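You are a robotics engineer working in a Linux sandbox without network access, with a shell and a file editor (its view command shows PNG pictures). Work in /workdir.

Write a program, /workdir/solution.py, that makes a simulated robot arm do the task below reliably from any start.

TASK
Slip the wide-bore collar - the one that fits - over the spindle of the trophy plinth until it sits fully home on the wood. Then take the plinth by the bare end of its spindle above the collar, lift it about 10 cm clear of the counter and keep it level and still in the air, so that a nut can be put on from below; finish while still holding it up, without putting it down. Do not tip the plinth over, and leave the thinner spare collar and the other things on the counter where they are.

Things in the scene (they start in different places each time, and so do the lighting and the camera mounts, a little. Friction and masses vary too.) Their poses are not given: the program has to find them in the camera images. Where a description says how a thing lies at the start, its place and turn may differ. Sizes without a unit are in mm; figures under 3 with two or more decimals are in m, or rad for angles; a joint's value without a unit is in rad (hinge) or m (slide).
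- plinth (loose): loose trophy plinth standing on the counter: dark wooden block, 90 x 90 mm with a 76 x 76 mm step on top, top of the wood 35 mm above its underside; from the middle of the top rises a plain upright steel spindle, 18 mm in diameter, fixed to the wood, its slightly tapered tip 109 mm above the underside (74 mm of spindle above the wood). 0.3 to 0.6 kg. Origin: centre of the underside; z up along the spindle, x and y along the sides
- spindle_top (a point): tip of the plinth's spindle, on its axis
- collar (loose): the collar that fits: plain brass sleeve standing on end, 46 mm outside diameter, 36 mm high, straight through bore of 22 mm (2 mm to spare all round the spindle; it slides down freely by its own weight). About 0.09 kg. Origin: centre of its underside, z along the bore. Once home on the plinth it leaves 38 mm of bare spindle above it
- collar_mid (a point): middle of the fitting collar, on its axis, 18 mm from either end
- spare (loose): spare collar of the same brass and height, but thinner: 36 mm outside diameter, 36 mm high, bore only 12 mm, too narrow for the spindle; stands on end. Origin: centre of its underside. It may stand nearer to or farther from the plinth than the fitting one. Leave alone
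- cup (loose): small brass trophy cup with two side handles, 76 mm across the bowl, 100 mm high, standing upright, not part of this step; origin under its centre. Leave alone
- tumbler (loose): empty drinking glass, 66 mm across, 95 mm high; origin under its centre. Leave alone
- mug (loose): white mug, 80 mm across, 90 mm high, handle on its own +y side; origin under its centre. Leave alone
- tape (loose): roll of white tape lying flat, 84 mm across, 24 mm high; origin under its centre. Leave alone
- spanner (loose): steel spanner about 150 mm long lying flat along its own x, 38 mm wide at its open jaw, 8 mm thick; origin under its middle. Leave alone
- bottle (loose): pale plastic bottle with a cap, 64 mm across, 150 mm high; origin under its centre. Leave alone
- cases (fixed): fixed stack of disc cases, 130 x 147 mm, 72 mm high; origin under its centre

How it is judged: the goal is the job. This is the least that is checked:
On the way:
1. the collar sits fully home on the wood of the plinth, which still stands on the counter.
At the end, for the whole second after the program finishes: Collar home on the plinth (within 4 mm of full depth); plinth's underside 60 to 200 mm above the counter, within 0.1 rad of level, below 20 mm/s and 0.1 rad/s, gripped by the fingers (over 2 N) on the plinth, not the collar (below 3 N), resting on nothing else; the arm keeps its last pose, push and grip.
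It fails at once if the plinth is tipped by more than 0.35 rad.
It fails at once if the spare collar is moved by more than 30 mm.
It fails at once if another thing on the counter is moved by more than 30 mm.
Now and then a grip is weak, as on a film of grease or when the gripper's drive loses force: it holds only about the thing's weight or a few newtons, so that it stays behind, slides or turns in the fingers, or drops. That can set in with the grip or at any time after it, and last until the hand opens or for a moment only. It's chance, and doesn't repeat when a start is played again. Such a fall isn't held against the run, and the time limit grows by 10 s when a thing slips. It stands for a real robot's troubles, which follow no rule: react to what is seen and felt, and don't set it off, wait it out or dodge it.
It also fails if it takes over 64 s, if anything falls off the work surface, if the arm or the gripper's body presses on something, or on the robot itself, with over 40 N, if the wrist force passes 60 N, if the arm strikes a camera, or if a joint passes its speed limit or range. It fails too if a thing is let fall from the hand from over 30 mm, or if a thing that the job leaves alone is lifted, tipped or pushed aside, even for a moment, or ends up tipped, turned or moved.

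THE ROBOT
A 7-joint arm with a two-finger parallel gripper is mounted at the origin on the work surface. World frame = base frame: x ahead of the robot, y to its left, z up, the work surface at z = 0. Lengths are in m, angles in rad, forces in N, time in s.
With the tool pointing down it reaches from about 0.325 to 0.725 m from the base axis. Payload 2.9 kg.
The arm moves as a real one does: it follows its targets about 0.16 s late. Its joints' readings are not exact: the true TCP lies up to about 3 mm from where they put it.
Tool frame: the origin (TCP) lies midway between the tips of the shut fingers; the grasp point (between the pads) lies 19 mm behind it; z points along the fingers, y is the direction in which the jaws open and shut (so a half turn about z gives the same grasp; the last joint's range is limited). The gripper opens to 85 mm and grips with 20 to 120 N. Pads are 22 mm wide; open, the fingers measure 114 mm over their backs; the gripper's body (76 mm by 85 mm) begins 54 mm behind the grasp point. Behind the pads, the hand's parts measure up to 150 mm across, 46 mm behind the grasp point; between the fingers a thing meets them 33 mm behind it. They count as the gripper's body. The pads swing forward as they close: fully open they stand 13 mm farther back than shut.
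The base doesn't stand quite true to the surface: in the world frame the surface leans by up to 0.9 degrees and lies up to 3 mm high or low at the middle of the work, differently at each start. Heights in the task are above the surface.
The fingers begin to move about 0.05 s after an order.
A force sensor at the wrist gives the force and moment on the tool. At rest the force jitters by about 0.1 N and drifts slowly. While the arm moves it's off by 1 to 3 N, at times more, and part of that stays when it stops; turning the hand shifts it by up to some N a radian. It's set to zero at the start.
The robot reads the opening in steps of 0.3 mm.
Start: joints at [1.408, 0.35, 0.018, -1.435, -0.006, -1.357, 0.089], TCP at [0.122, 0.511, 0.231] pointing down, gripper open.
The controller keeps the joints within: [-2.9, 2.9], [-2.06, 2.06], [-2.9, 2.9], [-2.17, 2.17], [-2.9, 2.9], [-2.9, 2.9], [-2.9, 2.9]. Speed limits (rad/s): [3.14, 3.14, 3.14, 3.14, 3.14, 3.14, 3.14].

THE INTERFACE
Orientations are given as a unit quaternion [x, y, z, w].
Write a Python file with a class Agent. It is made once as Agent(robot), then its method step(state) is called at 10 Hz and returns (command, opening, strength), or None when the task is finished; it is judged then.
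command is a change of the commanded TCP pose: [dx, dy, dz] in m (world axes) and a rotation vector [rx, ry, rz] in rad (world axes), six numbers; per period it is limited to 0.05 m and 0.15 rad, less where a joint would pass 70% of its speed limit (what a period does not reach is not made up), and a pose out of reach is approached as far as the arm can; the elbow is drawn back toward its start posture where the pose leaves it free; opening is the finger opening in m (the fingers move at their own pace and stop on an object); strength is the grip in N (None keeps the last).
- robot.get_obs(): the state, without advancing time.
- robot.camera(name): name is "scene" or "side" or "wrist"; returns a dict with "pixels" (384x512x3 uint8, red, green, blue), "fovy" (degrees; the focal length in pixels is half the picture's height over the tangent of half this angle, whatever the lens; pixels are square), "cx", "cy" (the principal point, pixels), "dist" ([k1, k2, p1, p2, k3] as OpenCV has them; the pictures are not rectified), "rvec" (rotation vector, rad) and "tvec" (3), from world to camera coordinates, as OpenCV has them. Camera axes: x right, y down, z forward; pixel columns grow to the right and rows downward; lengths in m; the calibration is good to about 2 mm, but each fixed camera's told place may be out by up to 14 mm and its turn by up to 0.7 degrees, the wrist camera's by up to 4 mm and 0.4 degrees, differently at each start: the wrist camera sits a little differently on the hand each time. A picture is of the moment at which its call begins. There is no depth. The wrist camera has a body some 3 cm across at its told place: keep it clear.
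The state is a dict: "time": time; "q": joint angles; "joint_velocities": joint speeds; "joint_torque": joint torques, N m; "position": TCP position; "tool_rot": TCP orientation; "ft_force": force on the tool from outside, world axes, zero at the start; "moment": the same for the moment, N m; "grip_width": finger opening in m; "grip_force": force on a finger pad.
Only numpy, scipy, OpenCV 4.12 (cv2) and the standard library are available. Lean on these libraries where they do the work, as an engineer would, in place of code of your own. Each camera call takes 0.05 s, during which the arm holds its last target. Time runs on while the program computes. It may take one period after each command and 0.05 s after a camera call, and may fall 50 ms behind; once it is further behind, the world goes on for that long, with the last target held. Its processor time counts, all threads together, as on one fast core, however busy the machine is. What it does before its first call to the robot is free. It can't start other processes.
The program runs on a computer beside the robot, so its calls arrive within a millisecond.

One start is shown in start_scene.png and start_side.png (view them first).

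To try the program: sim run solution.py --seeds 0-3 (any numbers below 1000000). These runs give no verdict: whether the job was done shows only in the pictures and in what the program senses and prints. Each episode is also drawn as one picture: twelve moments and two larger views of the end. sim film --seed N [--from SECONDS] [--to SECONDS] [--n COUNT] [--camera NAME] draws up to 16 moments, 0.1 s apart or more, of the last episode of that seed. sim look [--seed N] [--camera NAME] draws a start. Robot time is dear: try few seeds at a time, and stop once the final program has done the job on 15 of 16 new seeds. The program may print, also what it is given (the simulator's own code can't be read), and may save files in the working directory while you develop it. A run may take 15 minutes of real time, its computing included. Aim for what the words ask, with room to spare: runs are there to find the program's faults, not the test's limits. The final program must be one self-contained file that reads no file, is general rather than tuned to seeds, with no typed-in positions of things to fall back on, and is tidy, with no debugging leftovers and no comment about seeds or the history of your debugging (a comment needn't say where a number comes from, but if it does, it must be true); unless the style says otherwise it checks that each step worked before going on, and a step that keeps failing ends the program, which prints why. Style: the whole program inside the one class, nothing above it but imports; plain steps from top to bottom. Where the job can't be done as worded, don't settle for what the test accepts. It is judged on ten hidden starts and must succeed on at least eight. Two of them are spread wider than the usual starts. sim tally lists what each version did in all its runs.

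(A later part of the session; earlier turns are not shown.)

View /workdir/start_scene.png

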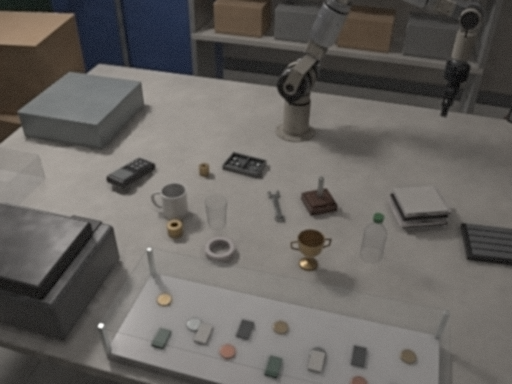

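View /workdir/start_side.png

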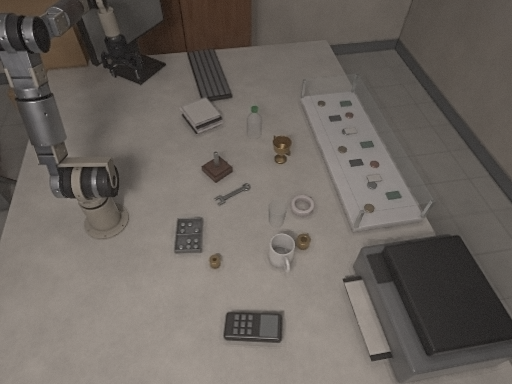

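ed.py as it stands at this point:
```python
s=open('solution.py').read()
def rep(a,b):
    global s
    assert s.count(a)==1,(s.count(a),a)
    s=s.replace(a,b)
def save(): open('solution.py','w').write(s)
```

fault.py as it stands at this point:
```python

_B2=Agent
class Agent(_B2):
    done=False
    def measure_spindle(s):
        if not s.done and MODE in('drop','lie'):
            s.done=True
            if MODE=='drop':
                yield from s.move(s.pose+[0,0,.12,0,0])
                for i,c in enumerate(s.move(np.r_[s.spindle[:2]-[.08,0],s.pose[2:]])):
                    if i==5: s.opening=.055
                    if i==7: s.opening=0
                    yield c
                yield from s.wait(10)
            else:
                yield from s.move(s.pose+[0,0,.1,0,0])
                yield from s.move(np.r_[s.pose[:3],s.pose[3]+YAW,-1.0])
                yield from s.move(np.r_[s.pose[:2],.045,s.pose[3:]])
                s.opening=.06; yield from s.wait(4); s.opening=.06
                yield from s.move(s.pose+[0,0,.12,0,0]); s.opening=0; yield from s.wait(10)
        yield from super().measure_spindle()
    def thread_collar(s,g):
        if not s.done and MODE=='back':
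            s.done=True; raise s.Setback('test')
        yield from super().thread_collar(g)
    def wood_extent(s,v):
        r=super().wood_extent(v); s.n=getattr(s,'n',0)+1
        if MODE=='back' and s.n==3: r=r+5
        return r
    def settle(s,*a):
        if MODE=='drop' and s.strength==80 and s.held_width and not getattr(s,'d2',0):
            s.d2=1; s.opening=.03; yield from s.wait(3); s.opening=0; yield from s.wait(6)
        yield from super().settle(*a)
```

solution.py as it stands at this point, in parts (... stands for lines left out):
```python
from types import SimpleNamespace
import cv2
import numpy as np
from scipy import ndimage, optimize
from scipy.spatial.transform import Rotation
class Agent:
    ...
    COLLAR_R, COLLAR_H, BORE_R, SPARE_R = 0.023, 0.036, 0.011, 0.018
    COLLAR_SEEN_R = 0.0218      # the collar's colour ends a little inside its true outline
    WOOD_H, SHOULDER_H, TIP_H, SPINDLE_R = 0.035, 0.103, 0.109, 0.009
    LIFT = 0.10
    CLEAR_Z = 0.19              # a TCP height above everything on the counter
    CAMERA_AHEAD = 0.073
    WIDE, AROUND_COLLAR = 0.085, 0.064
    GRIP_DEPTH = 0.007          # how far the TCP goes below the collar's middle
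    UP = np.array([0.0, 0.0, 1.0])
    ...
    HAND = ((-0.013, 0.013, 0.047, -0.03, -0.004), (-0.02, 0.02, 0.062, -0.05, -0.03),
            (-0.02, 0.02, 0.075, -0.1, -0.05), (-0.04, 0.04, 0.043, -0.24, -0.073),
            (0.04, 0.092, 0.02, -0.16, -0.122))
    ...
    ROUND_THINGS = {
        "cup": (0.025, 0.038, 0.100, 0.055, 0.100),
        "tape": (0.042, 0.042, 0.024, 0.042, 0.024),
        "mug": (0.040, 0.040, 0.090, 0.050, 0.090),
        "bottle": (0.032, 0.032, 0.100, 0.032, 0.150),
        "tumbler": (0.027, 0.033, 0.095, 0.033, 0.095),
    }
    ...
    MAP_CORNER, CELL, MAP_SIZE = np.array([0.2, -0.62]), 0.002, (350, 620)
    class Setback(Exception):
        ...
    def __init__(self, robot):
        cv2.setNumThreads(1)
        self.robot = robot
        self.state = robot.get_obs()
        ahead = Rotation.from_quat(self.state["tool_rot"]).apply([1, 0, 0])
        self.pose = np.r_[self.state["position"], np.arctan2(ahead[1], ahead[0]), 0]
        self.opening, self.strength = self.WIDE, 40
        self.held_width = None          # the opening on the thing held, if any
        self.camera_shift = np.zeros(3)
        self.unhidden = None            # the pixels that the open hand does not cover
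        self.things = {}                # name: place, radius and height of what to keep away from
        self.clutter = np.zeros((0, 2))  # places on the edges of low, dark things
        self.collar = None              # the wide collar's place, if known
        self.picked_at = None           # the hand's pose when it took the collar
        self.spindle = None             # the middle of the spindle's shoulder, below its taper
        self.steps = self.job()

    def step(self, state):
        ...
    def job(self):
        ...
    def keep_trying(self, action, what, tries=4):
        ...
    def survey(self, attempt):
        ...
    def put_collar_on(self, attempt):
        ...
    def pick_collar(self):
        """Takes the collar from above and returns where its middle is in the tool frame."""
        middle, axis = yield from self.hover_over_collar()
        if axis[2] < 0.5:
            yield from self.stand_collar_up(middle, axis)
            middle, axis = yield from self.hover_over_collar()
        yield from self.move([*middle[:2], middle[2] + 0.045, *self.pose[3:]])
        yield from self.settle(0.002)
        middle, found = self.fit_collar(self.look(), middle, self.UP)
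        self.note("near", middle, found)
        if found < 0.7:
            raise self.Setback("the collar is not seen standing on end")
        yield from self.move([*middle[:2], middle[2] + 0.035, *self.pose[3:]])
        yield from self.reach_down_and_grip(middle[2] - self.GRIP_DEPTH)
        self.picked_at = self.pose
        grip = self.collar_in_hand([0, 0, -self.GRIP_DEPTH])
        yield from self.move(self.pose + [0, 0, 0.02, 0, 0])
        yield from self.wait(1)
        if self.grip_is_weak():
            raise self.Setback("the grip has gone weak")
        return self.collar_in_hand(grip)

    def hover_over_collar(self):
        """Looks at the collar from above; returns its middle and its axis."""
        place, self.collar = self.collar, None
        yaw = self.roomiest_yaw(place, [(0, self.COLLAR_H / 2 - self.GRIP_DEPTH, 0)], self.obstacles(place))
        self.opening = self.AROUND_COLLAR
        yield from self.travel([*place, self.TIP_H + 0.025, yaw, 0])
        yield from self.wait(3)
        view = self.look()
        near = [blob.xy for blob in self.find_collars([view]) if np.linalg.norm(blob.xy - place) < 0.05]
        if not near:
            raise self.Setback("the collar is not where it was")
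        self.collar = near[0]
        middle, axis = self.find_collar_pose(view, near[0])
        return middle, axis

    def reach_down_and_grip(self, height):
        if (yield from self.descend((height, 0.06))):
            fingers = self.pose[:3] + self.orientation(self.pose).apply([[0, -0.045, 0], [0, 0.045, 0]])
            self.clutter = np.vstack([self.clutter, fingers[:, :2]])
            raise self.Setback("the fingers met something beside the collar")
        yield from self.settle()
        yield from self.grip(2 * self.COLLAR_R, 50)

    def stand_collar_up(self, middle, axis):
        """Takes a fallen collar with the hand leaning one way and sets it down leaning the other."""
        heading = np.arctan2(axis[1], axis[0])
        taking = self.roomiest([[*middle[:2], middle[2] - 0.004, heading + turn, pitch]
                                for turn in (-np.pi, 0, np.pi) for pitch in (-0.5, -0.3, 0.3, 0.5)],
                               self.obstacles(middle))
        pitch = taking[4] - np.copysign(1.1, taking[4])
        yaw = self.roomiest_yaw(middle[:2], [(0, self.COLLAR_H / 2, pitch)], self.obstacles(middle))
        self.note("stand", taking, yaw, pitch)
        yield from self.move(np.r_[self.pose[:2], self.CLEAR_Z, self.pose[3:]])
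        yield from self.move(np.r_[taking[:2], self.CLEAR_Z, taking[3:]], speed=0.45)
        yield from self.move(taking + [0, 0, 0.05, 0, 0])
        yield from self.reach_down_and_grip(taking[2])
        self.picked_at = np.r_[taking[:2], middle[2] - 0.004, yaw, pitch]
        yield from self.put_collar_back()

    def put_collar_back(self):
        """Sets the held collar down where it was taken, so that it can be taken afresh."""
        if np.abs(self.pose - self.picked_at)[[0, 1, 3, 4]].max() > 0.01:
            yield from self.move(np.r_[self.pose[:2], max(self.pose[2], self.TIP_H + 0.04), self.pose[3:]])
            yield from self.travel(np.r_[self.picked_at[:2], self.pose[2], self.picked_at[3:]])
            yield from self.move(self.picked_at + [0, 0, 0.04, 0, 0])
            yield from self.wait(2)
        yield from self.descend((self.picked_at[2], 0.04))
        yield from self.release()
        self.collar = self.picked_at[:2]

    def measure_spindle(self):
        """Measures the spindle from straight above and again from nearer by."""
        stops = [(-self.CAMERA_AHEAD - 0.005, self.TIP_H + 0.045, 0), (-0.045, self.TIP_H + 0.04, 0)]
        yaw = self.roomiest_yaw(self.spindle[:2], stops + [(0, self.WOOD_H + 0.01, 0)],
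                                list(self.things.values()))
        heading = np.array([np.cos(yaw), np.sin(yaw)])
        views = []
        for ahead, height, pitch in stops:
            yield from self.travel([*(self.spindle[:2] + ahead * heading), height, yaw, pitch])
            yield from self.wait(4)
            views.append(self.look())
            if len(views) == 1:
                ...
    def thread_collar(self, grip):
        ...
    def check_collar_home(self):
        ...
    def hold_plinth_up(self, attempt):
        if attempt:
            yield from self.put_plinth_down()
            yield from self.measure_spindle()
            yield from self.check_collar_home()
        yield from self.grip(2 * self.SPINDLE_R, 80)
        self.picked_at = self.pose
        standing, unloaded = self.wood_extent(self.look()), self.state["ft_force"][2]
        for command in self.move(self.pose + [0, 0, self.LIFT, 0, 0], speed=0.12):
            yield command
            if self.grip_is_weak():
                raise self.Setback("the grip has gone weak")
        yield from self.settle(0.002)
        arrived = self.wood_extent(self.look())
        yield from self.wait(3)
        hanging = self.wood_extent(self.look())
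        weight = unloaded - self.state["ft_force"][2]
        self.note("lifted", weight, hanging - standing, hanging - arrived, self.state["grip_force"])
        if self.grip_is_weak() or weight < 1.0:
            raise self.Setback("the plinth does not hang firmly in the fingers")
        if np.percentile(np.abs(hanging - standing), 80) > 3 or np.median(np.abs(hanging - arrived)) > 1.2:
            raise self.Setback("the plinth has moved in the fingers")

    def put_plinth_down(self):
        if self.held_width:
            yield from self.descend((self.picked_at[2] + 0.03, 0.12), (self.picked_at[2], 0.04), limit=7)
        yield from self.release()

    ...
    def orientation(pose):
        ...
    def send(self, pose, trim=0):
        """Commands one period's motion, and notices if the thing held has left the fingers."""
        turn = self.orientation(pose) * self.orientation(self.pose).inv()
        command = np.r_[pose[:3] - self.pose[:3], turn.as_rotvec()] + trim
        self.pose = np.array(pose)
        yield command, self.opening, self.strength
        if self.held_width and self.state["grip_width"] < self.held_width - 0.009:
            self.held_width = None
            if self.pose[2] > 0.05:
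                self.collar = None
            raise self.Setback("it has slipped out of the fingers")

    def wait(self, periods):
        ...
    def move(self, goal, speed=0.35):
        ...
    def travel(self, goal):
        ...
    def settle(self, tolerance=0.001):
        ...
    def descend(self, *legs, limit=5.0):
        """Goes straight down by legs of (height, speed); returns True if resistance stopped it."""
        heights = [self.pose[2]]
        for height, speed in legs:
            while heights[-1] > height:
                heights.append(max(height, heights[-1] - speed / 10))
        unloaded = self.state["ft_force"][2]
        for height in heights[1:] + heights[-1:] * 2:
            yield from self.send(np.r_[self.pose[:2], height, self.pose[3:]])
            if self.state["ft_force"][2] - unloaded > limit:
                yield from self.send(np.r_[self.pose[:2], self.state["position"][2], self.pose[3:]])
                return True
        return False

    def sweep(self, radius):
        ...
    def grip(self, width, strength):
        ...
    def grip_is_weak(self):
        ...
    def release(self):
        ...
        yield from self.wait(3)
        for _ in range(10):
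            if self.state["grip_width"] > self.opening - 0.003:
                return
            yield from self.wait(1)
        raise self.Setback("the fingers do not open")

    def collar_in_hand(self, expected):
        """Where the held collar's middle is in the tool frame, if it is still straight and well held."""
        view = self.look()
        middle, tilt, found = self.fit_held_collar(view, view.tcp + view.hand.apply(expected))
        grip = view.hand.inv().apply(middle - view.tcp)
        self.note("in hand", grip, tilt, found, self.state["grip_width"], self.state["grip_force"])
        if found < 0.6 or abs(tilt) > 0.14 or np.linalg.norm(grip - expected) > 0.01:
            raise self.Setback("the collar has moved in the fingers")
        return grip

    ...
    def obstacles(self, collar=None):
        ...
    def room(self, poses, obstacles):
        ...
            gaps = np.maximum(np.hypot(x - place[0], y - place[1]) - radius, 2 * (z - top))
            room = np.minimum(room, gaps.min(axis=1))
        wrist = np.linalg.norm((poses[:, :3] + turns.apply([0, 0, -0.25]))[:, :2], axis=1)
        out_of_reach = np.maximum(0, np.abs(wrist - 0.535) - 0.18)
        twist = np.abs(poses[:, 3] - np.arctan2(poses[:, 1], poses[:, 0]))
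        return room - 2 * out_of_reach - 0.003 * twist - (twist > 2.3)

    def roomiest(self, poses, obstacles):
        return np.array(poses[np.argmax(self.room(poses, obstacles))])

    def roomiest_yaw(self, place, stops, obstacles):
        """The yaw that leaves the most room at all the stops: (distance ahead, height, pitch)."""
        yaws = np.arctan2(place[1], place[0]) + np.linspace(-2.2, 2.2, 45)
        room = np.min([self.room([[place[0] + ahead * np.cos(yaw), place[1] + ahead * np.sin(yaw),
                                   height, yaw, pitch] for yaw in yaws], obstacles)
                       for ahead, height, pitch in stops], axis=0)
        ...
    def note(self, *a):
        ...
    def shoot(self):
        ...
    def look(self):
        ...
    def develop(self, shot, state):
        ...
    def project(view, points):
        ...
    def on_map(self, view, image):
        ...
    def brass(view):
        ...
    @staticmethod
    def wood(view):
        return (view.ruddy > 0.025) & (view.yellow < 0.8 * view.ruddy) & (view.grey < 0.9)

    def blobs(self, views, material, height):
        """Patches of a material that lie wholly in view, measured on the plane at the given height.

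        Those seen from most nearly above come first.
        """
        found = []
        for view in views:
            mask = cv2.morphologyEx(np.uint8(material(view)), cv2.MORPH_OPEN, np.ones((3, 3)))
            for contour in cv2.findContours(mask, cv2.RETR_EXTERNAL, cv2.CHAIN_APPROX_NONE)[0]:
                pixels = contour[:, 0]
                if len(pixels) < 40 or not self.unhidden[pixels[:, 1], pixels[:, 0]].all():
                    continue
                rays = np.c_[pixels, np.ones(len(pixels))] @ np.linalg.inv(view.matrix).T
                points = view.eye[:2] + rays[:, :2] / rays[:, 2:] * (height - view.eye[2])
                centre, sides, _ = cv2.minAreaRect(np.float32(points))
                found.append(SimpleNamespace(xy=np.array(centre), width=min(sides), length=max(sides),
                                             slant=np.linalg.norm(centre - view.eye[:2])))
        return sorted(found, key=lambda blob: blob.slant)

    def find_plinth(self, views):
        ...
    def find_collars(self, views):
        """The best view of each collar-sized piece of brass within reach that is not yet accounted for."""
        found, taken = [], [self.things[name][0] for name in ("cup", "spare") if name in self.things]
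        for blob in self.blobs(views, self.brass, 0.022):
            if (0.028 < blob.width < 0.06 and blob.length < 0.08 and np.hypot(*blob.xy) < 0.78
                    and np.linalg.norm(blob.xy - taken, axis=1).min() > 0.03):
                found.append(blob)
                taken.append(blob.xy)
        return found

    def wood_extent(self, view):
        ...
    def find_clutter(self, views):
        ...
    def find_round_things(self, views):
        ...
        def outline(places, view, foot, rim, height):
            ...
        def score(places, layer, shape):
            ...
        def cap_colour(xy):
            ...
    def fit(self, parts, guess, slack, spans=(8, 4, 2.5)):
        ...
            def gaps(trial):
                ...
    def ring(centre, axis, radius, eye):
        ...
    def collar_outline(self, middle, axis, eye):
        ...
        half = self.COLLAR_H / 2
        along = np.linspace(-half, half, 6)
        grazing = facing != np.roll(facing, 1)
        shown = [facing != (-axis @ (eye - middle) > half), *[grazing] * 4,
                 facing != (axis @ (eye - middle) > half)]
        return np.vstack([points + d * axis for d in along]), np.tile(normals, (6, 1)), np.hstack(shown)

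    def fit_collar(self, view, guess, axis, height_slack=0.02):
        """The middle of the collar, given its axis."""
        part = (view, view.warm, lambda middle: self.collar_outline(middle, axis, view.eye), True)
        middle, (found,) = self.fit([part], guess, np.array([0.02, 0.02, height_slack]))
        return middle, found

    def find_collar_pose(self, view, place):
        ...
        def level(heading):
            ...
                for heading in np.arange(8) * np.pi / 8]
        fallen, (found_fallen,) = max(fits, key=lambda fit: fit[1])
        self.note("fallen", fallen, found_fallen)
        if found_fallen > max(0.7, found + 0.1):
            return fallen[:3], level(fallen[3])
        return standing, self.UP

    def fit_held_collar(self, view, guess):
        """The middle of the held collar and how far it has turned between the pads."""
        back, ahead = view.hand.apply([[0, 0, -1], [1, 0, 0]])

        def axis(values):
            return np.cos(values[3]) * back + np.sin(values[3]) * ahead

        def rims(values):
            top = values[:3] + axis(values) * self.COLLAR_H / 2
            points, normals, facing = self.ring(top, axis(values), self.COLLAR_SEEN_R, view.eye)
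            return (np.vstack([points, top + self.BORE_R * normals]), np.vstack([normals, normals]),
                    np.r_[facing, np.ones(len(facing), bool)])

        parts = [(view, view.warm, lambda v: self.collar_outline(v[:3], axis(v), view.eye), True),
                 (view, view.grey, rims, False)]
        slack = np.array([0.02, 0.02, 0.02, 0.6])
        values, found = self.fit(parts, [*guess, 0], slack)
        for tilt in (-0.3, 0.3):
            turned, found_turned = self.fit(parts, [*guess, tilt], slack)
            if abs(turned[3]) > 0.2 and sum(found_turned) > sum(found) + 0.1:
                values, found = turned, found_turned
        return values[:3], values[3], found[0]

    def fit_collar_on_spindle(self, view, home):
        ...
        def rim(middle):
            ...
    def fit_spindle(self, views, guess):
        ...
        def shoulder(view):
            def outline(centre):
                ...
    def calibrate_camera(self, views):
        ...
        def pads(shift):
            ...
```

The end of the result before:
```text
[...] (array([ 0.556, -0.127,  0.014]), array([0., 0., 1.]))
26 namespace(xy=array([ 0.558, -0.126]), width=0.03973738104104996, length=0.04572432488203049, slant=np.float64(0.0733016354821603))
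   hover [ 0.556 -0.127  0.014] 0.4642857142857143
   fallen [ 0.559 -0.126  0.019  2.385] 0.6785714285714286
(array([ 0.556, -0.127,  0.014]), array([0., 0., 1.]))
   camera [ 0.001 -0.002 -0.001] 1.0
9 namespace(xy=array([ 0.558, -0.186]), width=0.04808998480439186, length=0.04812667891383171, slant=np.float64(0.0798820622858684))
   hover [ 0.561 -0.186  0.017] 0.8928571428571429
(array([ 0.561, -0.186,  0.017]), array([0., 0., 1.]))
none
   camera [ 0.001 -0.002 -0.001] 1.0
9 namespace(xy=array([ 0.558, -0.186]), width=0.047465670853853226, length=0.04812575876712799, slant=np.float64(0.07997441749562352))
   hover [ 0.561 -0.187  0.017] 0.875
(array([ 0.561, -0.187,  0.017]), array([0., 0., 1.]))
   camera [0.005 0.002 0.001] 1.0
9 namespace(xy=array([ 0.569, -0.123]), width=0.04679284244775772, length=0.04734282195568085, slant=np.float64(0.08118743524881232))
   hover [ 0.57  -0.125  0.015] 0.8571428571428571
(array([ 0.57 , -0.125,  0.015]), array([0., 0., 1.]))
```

```bash
cd /workdir; python3 - <<'E'
import ed
from ed import *
rep("self.grip(2 * self.COLLAR_R, 50)","self.grip(2 * self.COLLAR_R, 25)")
rep('''        yield from self.grip(2 * self.SPINDLE_R, 80)
        self.picked_at = self.pose
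        standing, unloaded = self.wood_extent(self.look()), self.state["ft_force"][2]
''','''        unloaded = self.state["ft_force"][2]
        yield from self.grip(2 * self.SPINDLE_R, 55)
        self.picked_at = self.pose
        standing = self.wood_extent(self.look())
''')
rep("self.opening, self.strength = self.WIDE, 40","self.opening, self.strength = self.WIDE, 20")
rep("self.picked_at = None           # the hand's pose when it took the collar","self.picked_at = None           # the hand's pose when it took the thing held")
rep("yield from self.descend((self.picked_at[2] + 0.03, 0.12), (self.picked_at[2], 0.04), limit=7)",
    "standing = self.picked_at[2]\n            yield from self.descend((standing + 0.04, 0.12), (standing - 0.001, 0.04), limit=7)")
rep('''            if self.pose[2] > 0.05:''','''            if self.state["position"][2] > 0.07:''')
a=ed.s.index("        middle, axis = yield from self.hover_over_collar()\n        if axis"); b=ed.s.index("        yield from self.move([*middle[:2], middle[2] + 0.045")
ed.s=ed.s[:a]+'''        middle, standing = yield from self.hover_over_collar()
        if not standing:
            yield from self.stand_collar_up()
            middle, standing = yield from self.hover_over_collar()
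'''+ed.s[b:]
rep("        return self.collar_in_hand(grip)\n\n    def hover","        return self.collar_in_hand(grip, shift=0.004)\n\n    def hover")
rep("def collar_in_hand(self, expected):","def collar_in_hand(self, expected, shift=0.013):")
rep("np.linalg.norm(grip - expected) > 0.01:","np.linalg.norm(grip - expected) > shift:")
a=ed.s.index("    def hover_over_collar"); b=ed.s.index("    def put_collar_back")
ed.s=ed.s[:a]+'''    def hover_over_collar(self):
        """Looks at the collar from above; returns its middle and whether it stands on end."""
        stop = (0, self.COLLAR_H / 2 - self.GRIP_DEPTH, 0)
        yaw = self.roomiest_yaw(self.collar, [stop], self.obstacles(self.collar))
        self.opening = self.AROUND_COLLAR
        yield from self.travel([*self.collar, self.TIP_H + 0.025, yaw, 0])
        yield from self.wait(3)
        view = self.look()
        place = self.spot_collar(view).xy
        floor = self.WOOD_H if np.linalg.norm(place - self.spindle[:2]) < 0.055 else 0
        place = view.eye[:2] + (place - view.eye[:2]) * (1 - floor / view.eye[2])
        middle, found = self.fit_collar(view, [*place, floor + self.COLLAR_H / 2], height_slack=0.004)
        self.note("hover", middle, found)
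        return middle, found > 0.68

    def spot_collar(self, view):
        """The patch of brass at the collar's last known place."""
        near = [blob for blob in self.find_collars([view]) if np.linalg.norm(blob.xy - self.collar) < 0.05]
        self.collar = near[0].xy if near else None
        if not near:
            raise self.Setback("the collar is not where it was")
        return near[0]

    def reach_down_and_grip(self, height):
        if (yield from self.descend((height, 0.06))):
            fingers = self.pose[:3] + self.orientation(self.pose).apply([[0, -0.045, 0], [0, 0.045, 0]])
            self.clutter = np.vstack([self.clutter, fingers[:, :2]])
            raise self.Setback("the fingers met something beside the collar")
        yield from self.settle()
        yield from self.grip(2 * self.COLLAR_R, 25)

    def stand_collar_up(self):
        """Takes a fallen collar with the hand leaning one way and sets it down leaning the other."""
        behind = self.collar - self.CAMERA_AHEAD * np.array([np.cos(self.pose[3]), np.sin(self.pose[3])])
        yield from self.travel([*behind, self.CLEAR_Z, *self.pose[3:]])
        yield from self.wait(3)
        blob = self.spot_collar(self.look())
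        self.note("fallen", blob.xy, blob.width, blob.length, blob.heading)
        if blob.width > 0.93 * blob.length:
            return
        obstacles, height = self.obstacles(blob.xy), self.COLLAR_R - 0.005
        poses = [[*blob.xy, height, blob.heading + turn, pitch]
                 for turn in (-np.pi, 0, np.pi) for pitch in (-0.5, -0.3, 0.3, 0.5)]
        room = self.room(poses, obstacles)
        if room.max() < -0.01:
            raise self.Setback("there is no room to take the fallen collar")
        taking = np.array(poses[room.argmax()])
        pitch = taking[4] - np.copysign(1.1, taking[4])
        yaw = self.roomiest_yaw(blob.xy, [(0, height, pitch)], obstacles)
        self.note("stand", taking, room.max(), yaw, pitch)
        yield from self.move(np.r_[blob.xy, self.CLEAR_Z, taking[3:]])
        yield from self.move(taking + [0, 0, 0.05, 0, 0])
        yield from self.reach_down_and_grip(height)
        self.picked_at = np.r_[blob.xy, height, yaw, pitch]
        yield from self.put_collar_back()

'''+ed.s[b:]
rep('''    def roomiest(self, poses, obstacles):
        return np.array(poses[np.argmax(self.room(poses, obstacles))])

''','')
a=ed.s.index("    def fit_collar(self"); b=ed.s.index("    def fit_held_collar")
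ed.s=ed.s[:a]+'''    def fit_collar(self, view, guess, height_slack=0.02):
        """The middle of the collar standing on end."""
        part = (view, view.warm, lambda middle: self.collar_outline(middle, self.UP, view.eye), True)
        middle, (found,) = self.fit([part], guess, np.array([0.02, 0.02, height_slack]))
        return middle, found

'''+ed.s[b:]
rep("self.fit_collar(self.look(), middle, self.UP)","self.fit_collar(self.look(), middle)")
rep('''                centre, sides, _ = cv2.minAreaRect(np.float32(points))
''','''                centre, sides, degrees = cv2.minAreaRect(np.float32(points))
                across = np.radians(degrees - 90 * (sides[1] < sides[0]))
''')
rep("slant=np.linalg.norm(centre - view.eye[:2])))","heading=across, slant=np.linalg.norm(centre - view.eye[:2])))")
rep('''        Those seen from most nearly above come first.''','''        The heading is that of a patch's width. Those seen from most nearly above come first.''')
rep('''        found, taken = [], [self.things[name][0] for name in ("cup", "spare") if name in self.things]
        for blob in self.blobs(views, self.brass, 0.022):''','''        def brass_but_spare(view):
            mask = np.uint8(self.brass(view))
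            if "spare" in self.things:
                rim = self.ring(np.r_[self.things["spare"][0], 0], self.UP, self.SPARE_R + 0.003, view.eye)[0]
                pixels = self.project(view, np.vstack([rim, rim + self.COLLAR_H * self.UP]))
                if np.abs(pixels).max() < 2000:
                    cv2.fillConvexPoly(mask, cv2.convexHull(np.int32(pixels)), 0)
            return mask

        found, taken = [], [self.things[name][0] for name in ("cup", "spare") if name in self.things]
        for blob in self.blobs(views, brass_but_spare, 0.022):''')
save()
E
sed -i 's/s.strength==80/s.strength==55/' fault.py; mv data/r_* old/
for m in drop:26 lie:21; do (cat solution.py hook.py fault.py; echo "MODE='${m%:*}';YAW=1.2") > devf.py; sim run devf.py --seeds ${m#*:} | cut -c1-200; done
```

```text
seed 26: ran (64.28 s, 1.38 s of it while the program computed)
  peaks (forces smoothed over 0.04 s; joint_speed as a share of its limit): {'wrist_N': 16.59, 'joint_speed': 0.55}
  printed:
    4.1 camera [0.0047 0.0015 0.0012] 1.0
    4.1 yaw -0.9 0.0248
    7.1 hover [ 0.5702 -0.1253  0.0153] 0.8393
    9.4 near [ 0.5697 -0.126   0.015 ] 0.9286
    11.5 grip 0.0454 25.3517 [-1.143   1.1031  9.887 ]
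    11.5 in hand [ 0.0001  0.0001 -0.0059] 0.0172 0.9643 0.0454 25.3517
    12.1 in hand [ 0.0003  0.0001 -0.0059] 0.0154 0.9464 0.0454 25.7308
    14.0 s, putting the collar on: it has slipped out of the fingers.
    20.1 yaw -0.8 0.0373
    22.3 hover [ 0.5216 -0.0115  0.014 ] 0.6071
    23.8 fallen [ 0.5227 -0.0108] 0.0381 0.0435 0.1628
    23.8 yaw 1.9 0.0343
    23.8 stand [ 0.5227 -0.0108  0.018   0.1628 -0.5   ] 0.0132 1.8794 0.6
    28.1 grip 0.0446 25.3769 [1.6013 0.4178 6.8619]
    34.0 yaw -0.9 0.0373
    39.0 hover [ 0.5242 -0.0146  0.014 ] 0.7857
    40.1 near [ 0.5241 -0.0155  0.0139] 0.9107
    42.3 grip 0.0454 25.3338 [-2.2805  0.576  14.6182]
    42.3 in hand [ 0.0004  0.0002 -0.0069] 0.0171 1.0 0.0454 25.3338
    42.8 in hand [ 0.0005  0.0002 -0.0068] 0.0133 1.0 0.0454 25.7201
    42.8 yaw 0.0 0.04
    46.6 spindle [0.4406 0.0772 0.0992] 1.0 [ 0.0004 -0.0001 -0.0038]
    46.6 in hand [-0.0001  0.0001 -0.0059] -0.0276 0.9107 0.0454 25.7342
    48.1 in hand [-0.0005  0.0001 -0.0056] -0.022 0.9107 0.0454 25.7373
    51.4 touch 1.0 -0.0011 [-1.3698  0.4254 15.2001]
    52.5 home -0.002 1.0
    53.4 grip 0.0163 54.8202 [0.2863 0.5535 1.5509]
    55.5 s, lifting the plinth: it has slipped out of the fingers.
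    56.0 yaw 0.0 0.04
    58.0 spindle [0.4433 0.0805 0.1001] 1.0 [ 0.0005 -0.      0.0009]
    60.0 home -0.0032 1.0
    60.9 grip 0.0163 54.5255 [0.2341 0.1844 4.9103]
    62.9 lifted 5.8591 [ 0.     -0.2588  0.      0.     -0.366  -0.7071 -1.     -0.2588  0.      0.      0.      0.      0.    ] [ 0.     -0.2588  0.      0.      0.      0.      0.     -0.2081  0.   
    Done: the collar is home and the plinth is held up by its spindle.
    /workdir/data/r_16219000.pkl
seed 26 drawn, picture: /workdir/pics/film_28_26.png
1 run
seed 21: ran (58.07 s, 0.67 s of it while the program computed)
  peaks (forces smoothed over 0.04 s; joint_speed as a share of its limit): {'wrist_N': 13.47, 'joint_speed': 0.57}
  printed:
    4.1 camera [0.0002 0.0005 0.0012] 1.0
    4.1 yaw -0.3 0.0391
    6.5 hover [ 0.5447 -0.1452  0.0192] 0.875
    8.1 near [ 0.5444 -0.1454  0.0183] 0.9107
    10.7 grip 0.0454 25.1854 [-0.8899  0.7407  7.7515]
    10.7 in hand [-0.0003 -0.0001 -0.007 ] -0.0023 0.9821 0.0454 25.1854
    11.2 in hand [-0.0003 -0.0002 -0.0069] -0.0013 0.9643 0.0451 25.6962
    16.3 s, putting the collar on: it has slipped out of the fingers.
    22.4 yaw -0.1 0.0397
    25.4 hover [ 0.5585 -0.1264  0.014 ] 0.4464
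    27.1 fallen [ 0.5616 -0.1263] 0.0395 0.0441 0.6716
    27.1 yaw 1.9 0.0343
    27.1 stand [ 0.5616 -0.1263  0.018   0.6716 -0.3   ] 0.0184 1.6788 0.8
    31.2 grip 0.0454 25.6382 [-0.6367  0.2582  4.9415]
    36.4 yaw -0.1 0.0397
    40.5 hover [ 0.5657 -0.1347  0.019 ] 0.8393
    41.4 near [ 0.5653 -0.135   0.0181] 0.9107
    43.5 grip 0.0454 25.3968 [-1.6468  0.8758 11.3576]
    43.5 in hand [-0.0003  0.0001 -0.0069] 0.0157 0.9107 0.0454 25.3968
    44.1 in hand [-0.0003 -0.     -0.0068] 0.0137 0.9643 0.0454 25.7114
    44.1 yaw 0.3 0.0388
    47.5 spindle [0.4269 0.0479 0.1062] 1.0 [0.0014 0.001  0.0032]
    47.5 in hand [ 0.0001 -0.0001 -0.0073] 0.0207 0.9464 0.0454 25.7247
    49.3 in hand [-0.0005 -0.0001 -0.0066] 0.0327 0.875 0.0454 25.7231
    52.6 touch 1.0 -0.0019 [-1.0801  0.0344 12.4463]
    53.8 home -0.0009 1.0
    54.7 grip 0.0163 54.6281 [0.2063 0.1015 0.4903]
    56.7 lifted 6.0991 [ 0.      0.      0.      0.     -0.366  -0.7071 -1.     -0.7071 -0.366   0.     -0.134   0.      0.    ] [0.     0.     0.     0.     0.     0.     0.     0.     0.     0.     
    Done: the collar is home and the plinth is held up by its spindle.
    /workdir/data/r_16326781.pkl
seed 21 drawn, picture: /workdir/pics/film_29_21.png
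1 run
```

View /workdir/pics/film_28_26.png

```bash
cd /workdir; python3 - <<'E'
import pickle,numpy as np
np.set_printoptions(suppress=True,linewidth=200)
for f in ('data/r_16219000.pkl','data/r_16326781.pkl'):
    tr=pickle.load(open(f,'rb'))[1]
    v=np.array([s['joint_velocities'] for s,p,o in tr]);q=np.array([s['q'] for s,p,o in tr]); print(f,np.abs(v).max(0).round(2),[round(tr[i][0]['time'],1) for i in np.abs(v).argmax(0)],q.min(0).round(2),q.max(0).round(2))
for s,p,o in tr[::3]:
    if 27<s['time']<41: print(round(s['time'],1),p.round(3),((s['position']-p[:3])*1e3).round(0),s['ft_force'].round(0),o)
E
```

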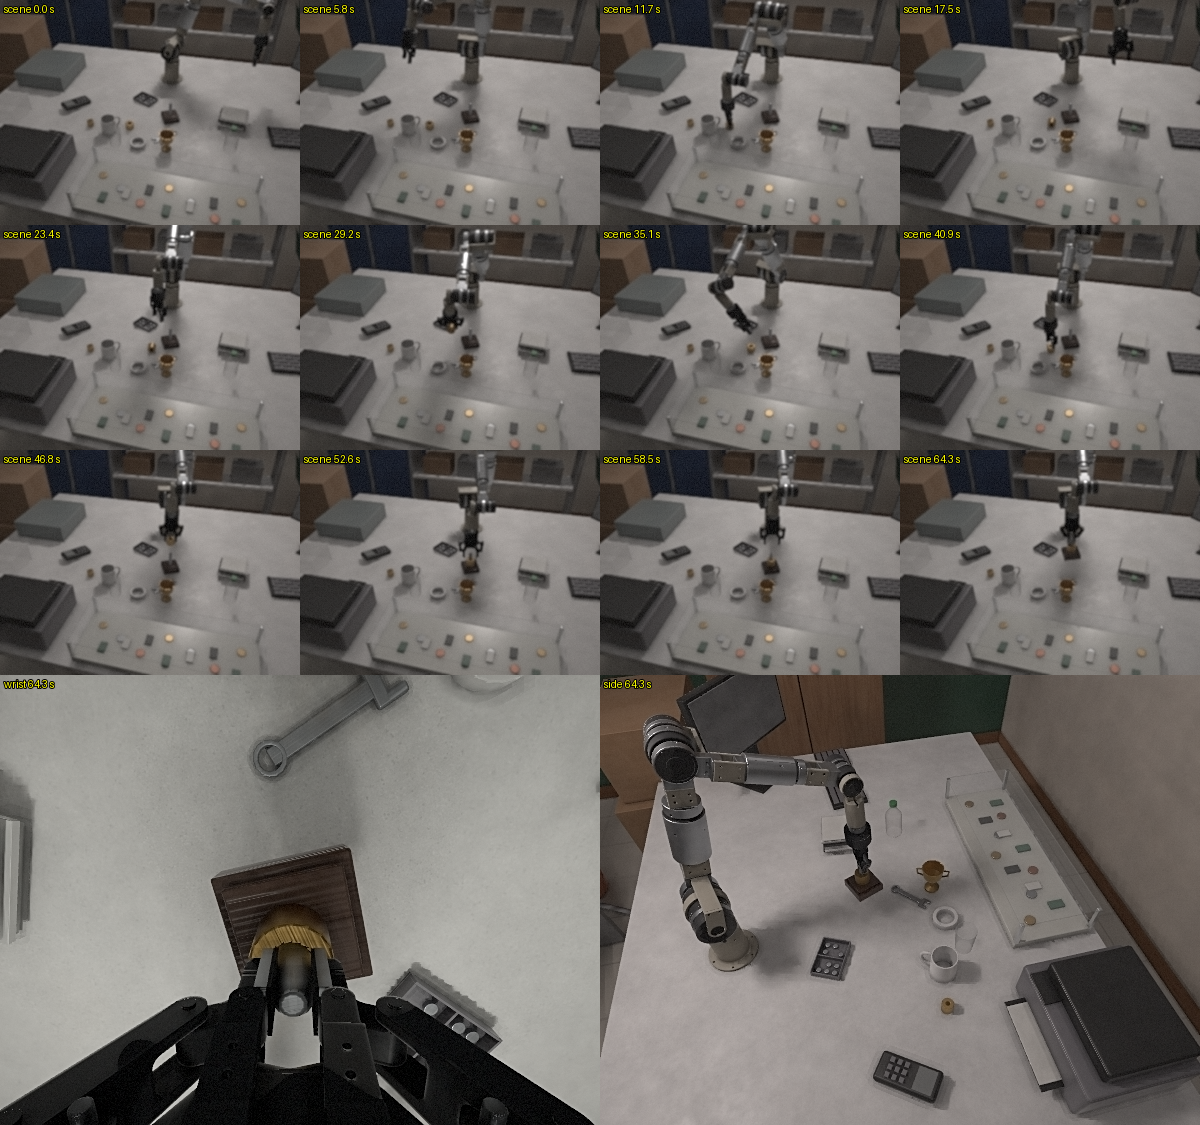

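```text
data/r_16219000.pkl [0.59 0.52 0.35 0.71 0.62 0.73 1.72] [36.7, 13.8, 0.7, 13.7, 30.6, 24.8, 36.8] [-0.47 -0.01 -0.59 -2.   -0.15 -1.87 -2.21] [ 1.41  0.89  0.36 -1.07  0.48 -0.81  1.32]
data/r_16326781.pkl [0.71 0.65 0.4  0.86 0.73 0.91 1.64] [33.1, 18.5, 38.6, 45.7, 33.1, 13.0, 38.9] [-0.72 -0.02 -0.59 -2.04 -0.63 -2.14 -2.17] [ 1.41  1.22  0.44 -0.73  0.51 -0.81  0.38]
27.2 [ 0.494 -0.105  0.19  -0.27  -0.015] [-3.  0.  1.] [-0. -0.  0.] 0.064
27.6 [ 0.51  -0.11   0.19  -0.038 -0.085] [-15.   6.   1.] [-1. -0. -0.] 0.064
27.9 [ 0.534 -0.118  0.19   0.287 -0.183] [-19.   7.   1.] [-1.  0.  1.] 0.064
28.1 [ 0.554 -0.124  0.19   0.564 -0.267] [-16.   6.   1.] [ 0.  1. -0.] 0.064
28.4 [ 0.562 -0.126  0.19   0.672 -0.3  ] [-7.  1.  1.] [-0. -0. -0.] 0.064
28.8 [ 0.562 -0.126  0.152  0.672 -0.3  ] [-0.  1. 35.] [-1.  0. -0.] 0.064
29.1 [ 0.562 -0.126  0.086  0.672 -0.3  ] [ 3. -0. 56.] [-0.  0.  1.] 0.064
29.4 [ 0.562 -0.126  0.062  0.672 -0.3  ] [ 2. -1. 22.] [-1.  0. -0.] 0.064
29.6 [ 0.562 -0.126  0.044  0.672 -0.3  ] [ 1. -0. 16.] [ 0. -1. -0.] 0.064
29.9 [ 0.562 -0.126  0.026  0.672 -0.3  ] [ 0. -0. 15.] [0. 0. 0.] 0.064
30.2 [ 0.562 -0.126  0.018  0.672 -0.3  ] [0. 0. 6.] [-0. -0. -0.] 0.064
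30.6 [ 0.562 -0.126  0.018  0.672 -0.3  ] [ 0. -0.  0.] [-0. -0.  0.] 0.064
30.9 [ 0.562 -0.126  0.018  0.672 -0.3  ] [-1.  0. -0.] [ 1. -1.  2.] 0.038000000000000006
31.1 [ 0.562 -0.126  0.018  0.672 -0.3  ] [-1. -0.  0.] [ 0. -0.  5.] 0
31.4 [ 0.562 -0.126  0.058  0.672 -0.3  ] [ -1.   0. -40.] [-0. -0. -1.] 0
31.8 [ 0.562 -0.126  0.13   0.672 -0.3  ] [ -0.  -0. -62.] [-0. -0. -1.] 0
32.0 [ 0.562 -0.126  0.149  0.678 -0.293] [  0.  -1. -18.] [-1.  0. -0.] 0
32.4 [ 0.562 -0.126  0.149  0.768 -0.195] [2. 1. 1.] [ 0.  0. -1.] 0
32.6 [ 0.562 -0.126  0.149  0.947  0.   ] [2. 5. 1.] [ 1.  1. -1.] 0
33.0 [ 0.562 -0.126  0.149  1.175  0.25 ] [2. 5. 1.] [-0.  0. -0.] 0
33.2 [ 0.562 -0.126  0.149  1.404  0.5  ] [-2.  3.  2.] [-0.  1. -1.] 0
33.5 [ 0.562 -0.126  0.149  1.583  0.695] [-3. -6.  1.] [-1.  0. -0.] 0
33.9 [ 0.562 -0.126  0.149  1.673  0.793] [-2. -6.  1.] [-0.  0. -1.] 0
34.1 [ 0.562 -0.126  0.132  1.679  0.8  ] [-1. -4. 17.] [-1.  0. -1.] 0
34.5 [ 0.562 -0.126  0.075  1.679  0.8  ] [ 2. -1. 49.] [ 1. -0. -0.] 0
34.8 [ 0.562 -0.126  0.058  1.679  0.8  ] [ 1. -0. 14.] [-0. -0. -1.] 0
35.0 [ 0.562 -0.126  0.05   1.679  0.8  ] [ 1. -0.  9.] [-0. -0. -0.] 0
35.4 [ 0.562 -0.126  0.038  1.679  0.8  ] [ 0. -0. 10.] [-0.  0. -1.] 0
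35.6 [ 0.562 -0.126  0.026  1.679  0.8  ] [ 0. -0. 10.] [-0.  0. -0.] 0
36.0 [ 0.562 -0.126  0.026  1.679  0.8  ] [0. 1. 0.] [ 0. -2.  9.] 0
36.2 [ 0.562 -0.126  0.026  1.679  0.8  ] [-0. -0. -4.] [ 1. -1.  0.] 0.064
36.5 [ 0.562 -0.126  0.06   1.679  0.8  ] [ -2.   0. -33.] [0. 0. 0.] 0.064
36.9 [ 0.562 -0.126  0.118  1.679  0.8  ] [ -1.   0. -49.] [-0.  0.  0.] 0.064
37.1 [ 0.562 -0.126  0.134  1.673  0.798] [  1.   0. -12.] [-0.  0.  1.] 0.064
37.5 [ 0.562 -0.126  0.134  1.586  0.763] [2. 0. 2.] [-0.  0.  1.] 0.064
37.8 [ 0.562 -0.126  0.134  1.405  0.69 ] [ 1. -1.  1.] [-0.  0. -0.] 0.064
38.0 [ 0.562 -0.126  0.134  1.147  0.587] [ 1. -2.  1.] [-0.  0.  0.] 0.064
38.4 [ 0.562 -0.126  0.134  0.841  0.465] [ 1. -1.  2.] [ 0. -0.  0.] 0.064
38.6 [ 0.562 -0.126  0.134  0.517  0.335] [0. 1. 2.] [ 0. -0.  0.] 0.064
39.0 [ 0.562 -0.126  0.134  0.21   0.213] [ 1. 10.  1.] [-1. -0. -0.] 0.064
39.2 [ 0.562 -0.126  0.134 -0.047  0.11 ] [ 1. 12.  3.] [0. 0. 0.] 0.064
39.5 [ 0.562 -0.126  0.134 -0.229  0.037] [ 1. 12.  3.] [-0. -0.  0.] 0.064
39.9 [ 0.562 -0.126  0.134 -0.315  0.002] [ 1. 12.  3.] [-0. -0.  0.] 0.064
40.1 [ 0.562 -0.126  0.134 -0.321  0.   ] [0. 6. 2.] [-1. -0.  0.] 0.064
40.5 [ 0.562 -0.127  0.129 -0.321  0.   ] [-1. -2.  5.] [-0. -1.  1.] 0.064
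40.8 [ 0.565 -0.133  0.081 -0.321  0.   ] [-0.  4. 41.] [-1. -1.  1.] 0.064
```

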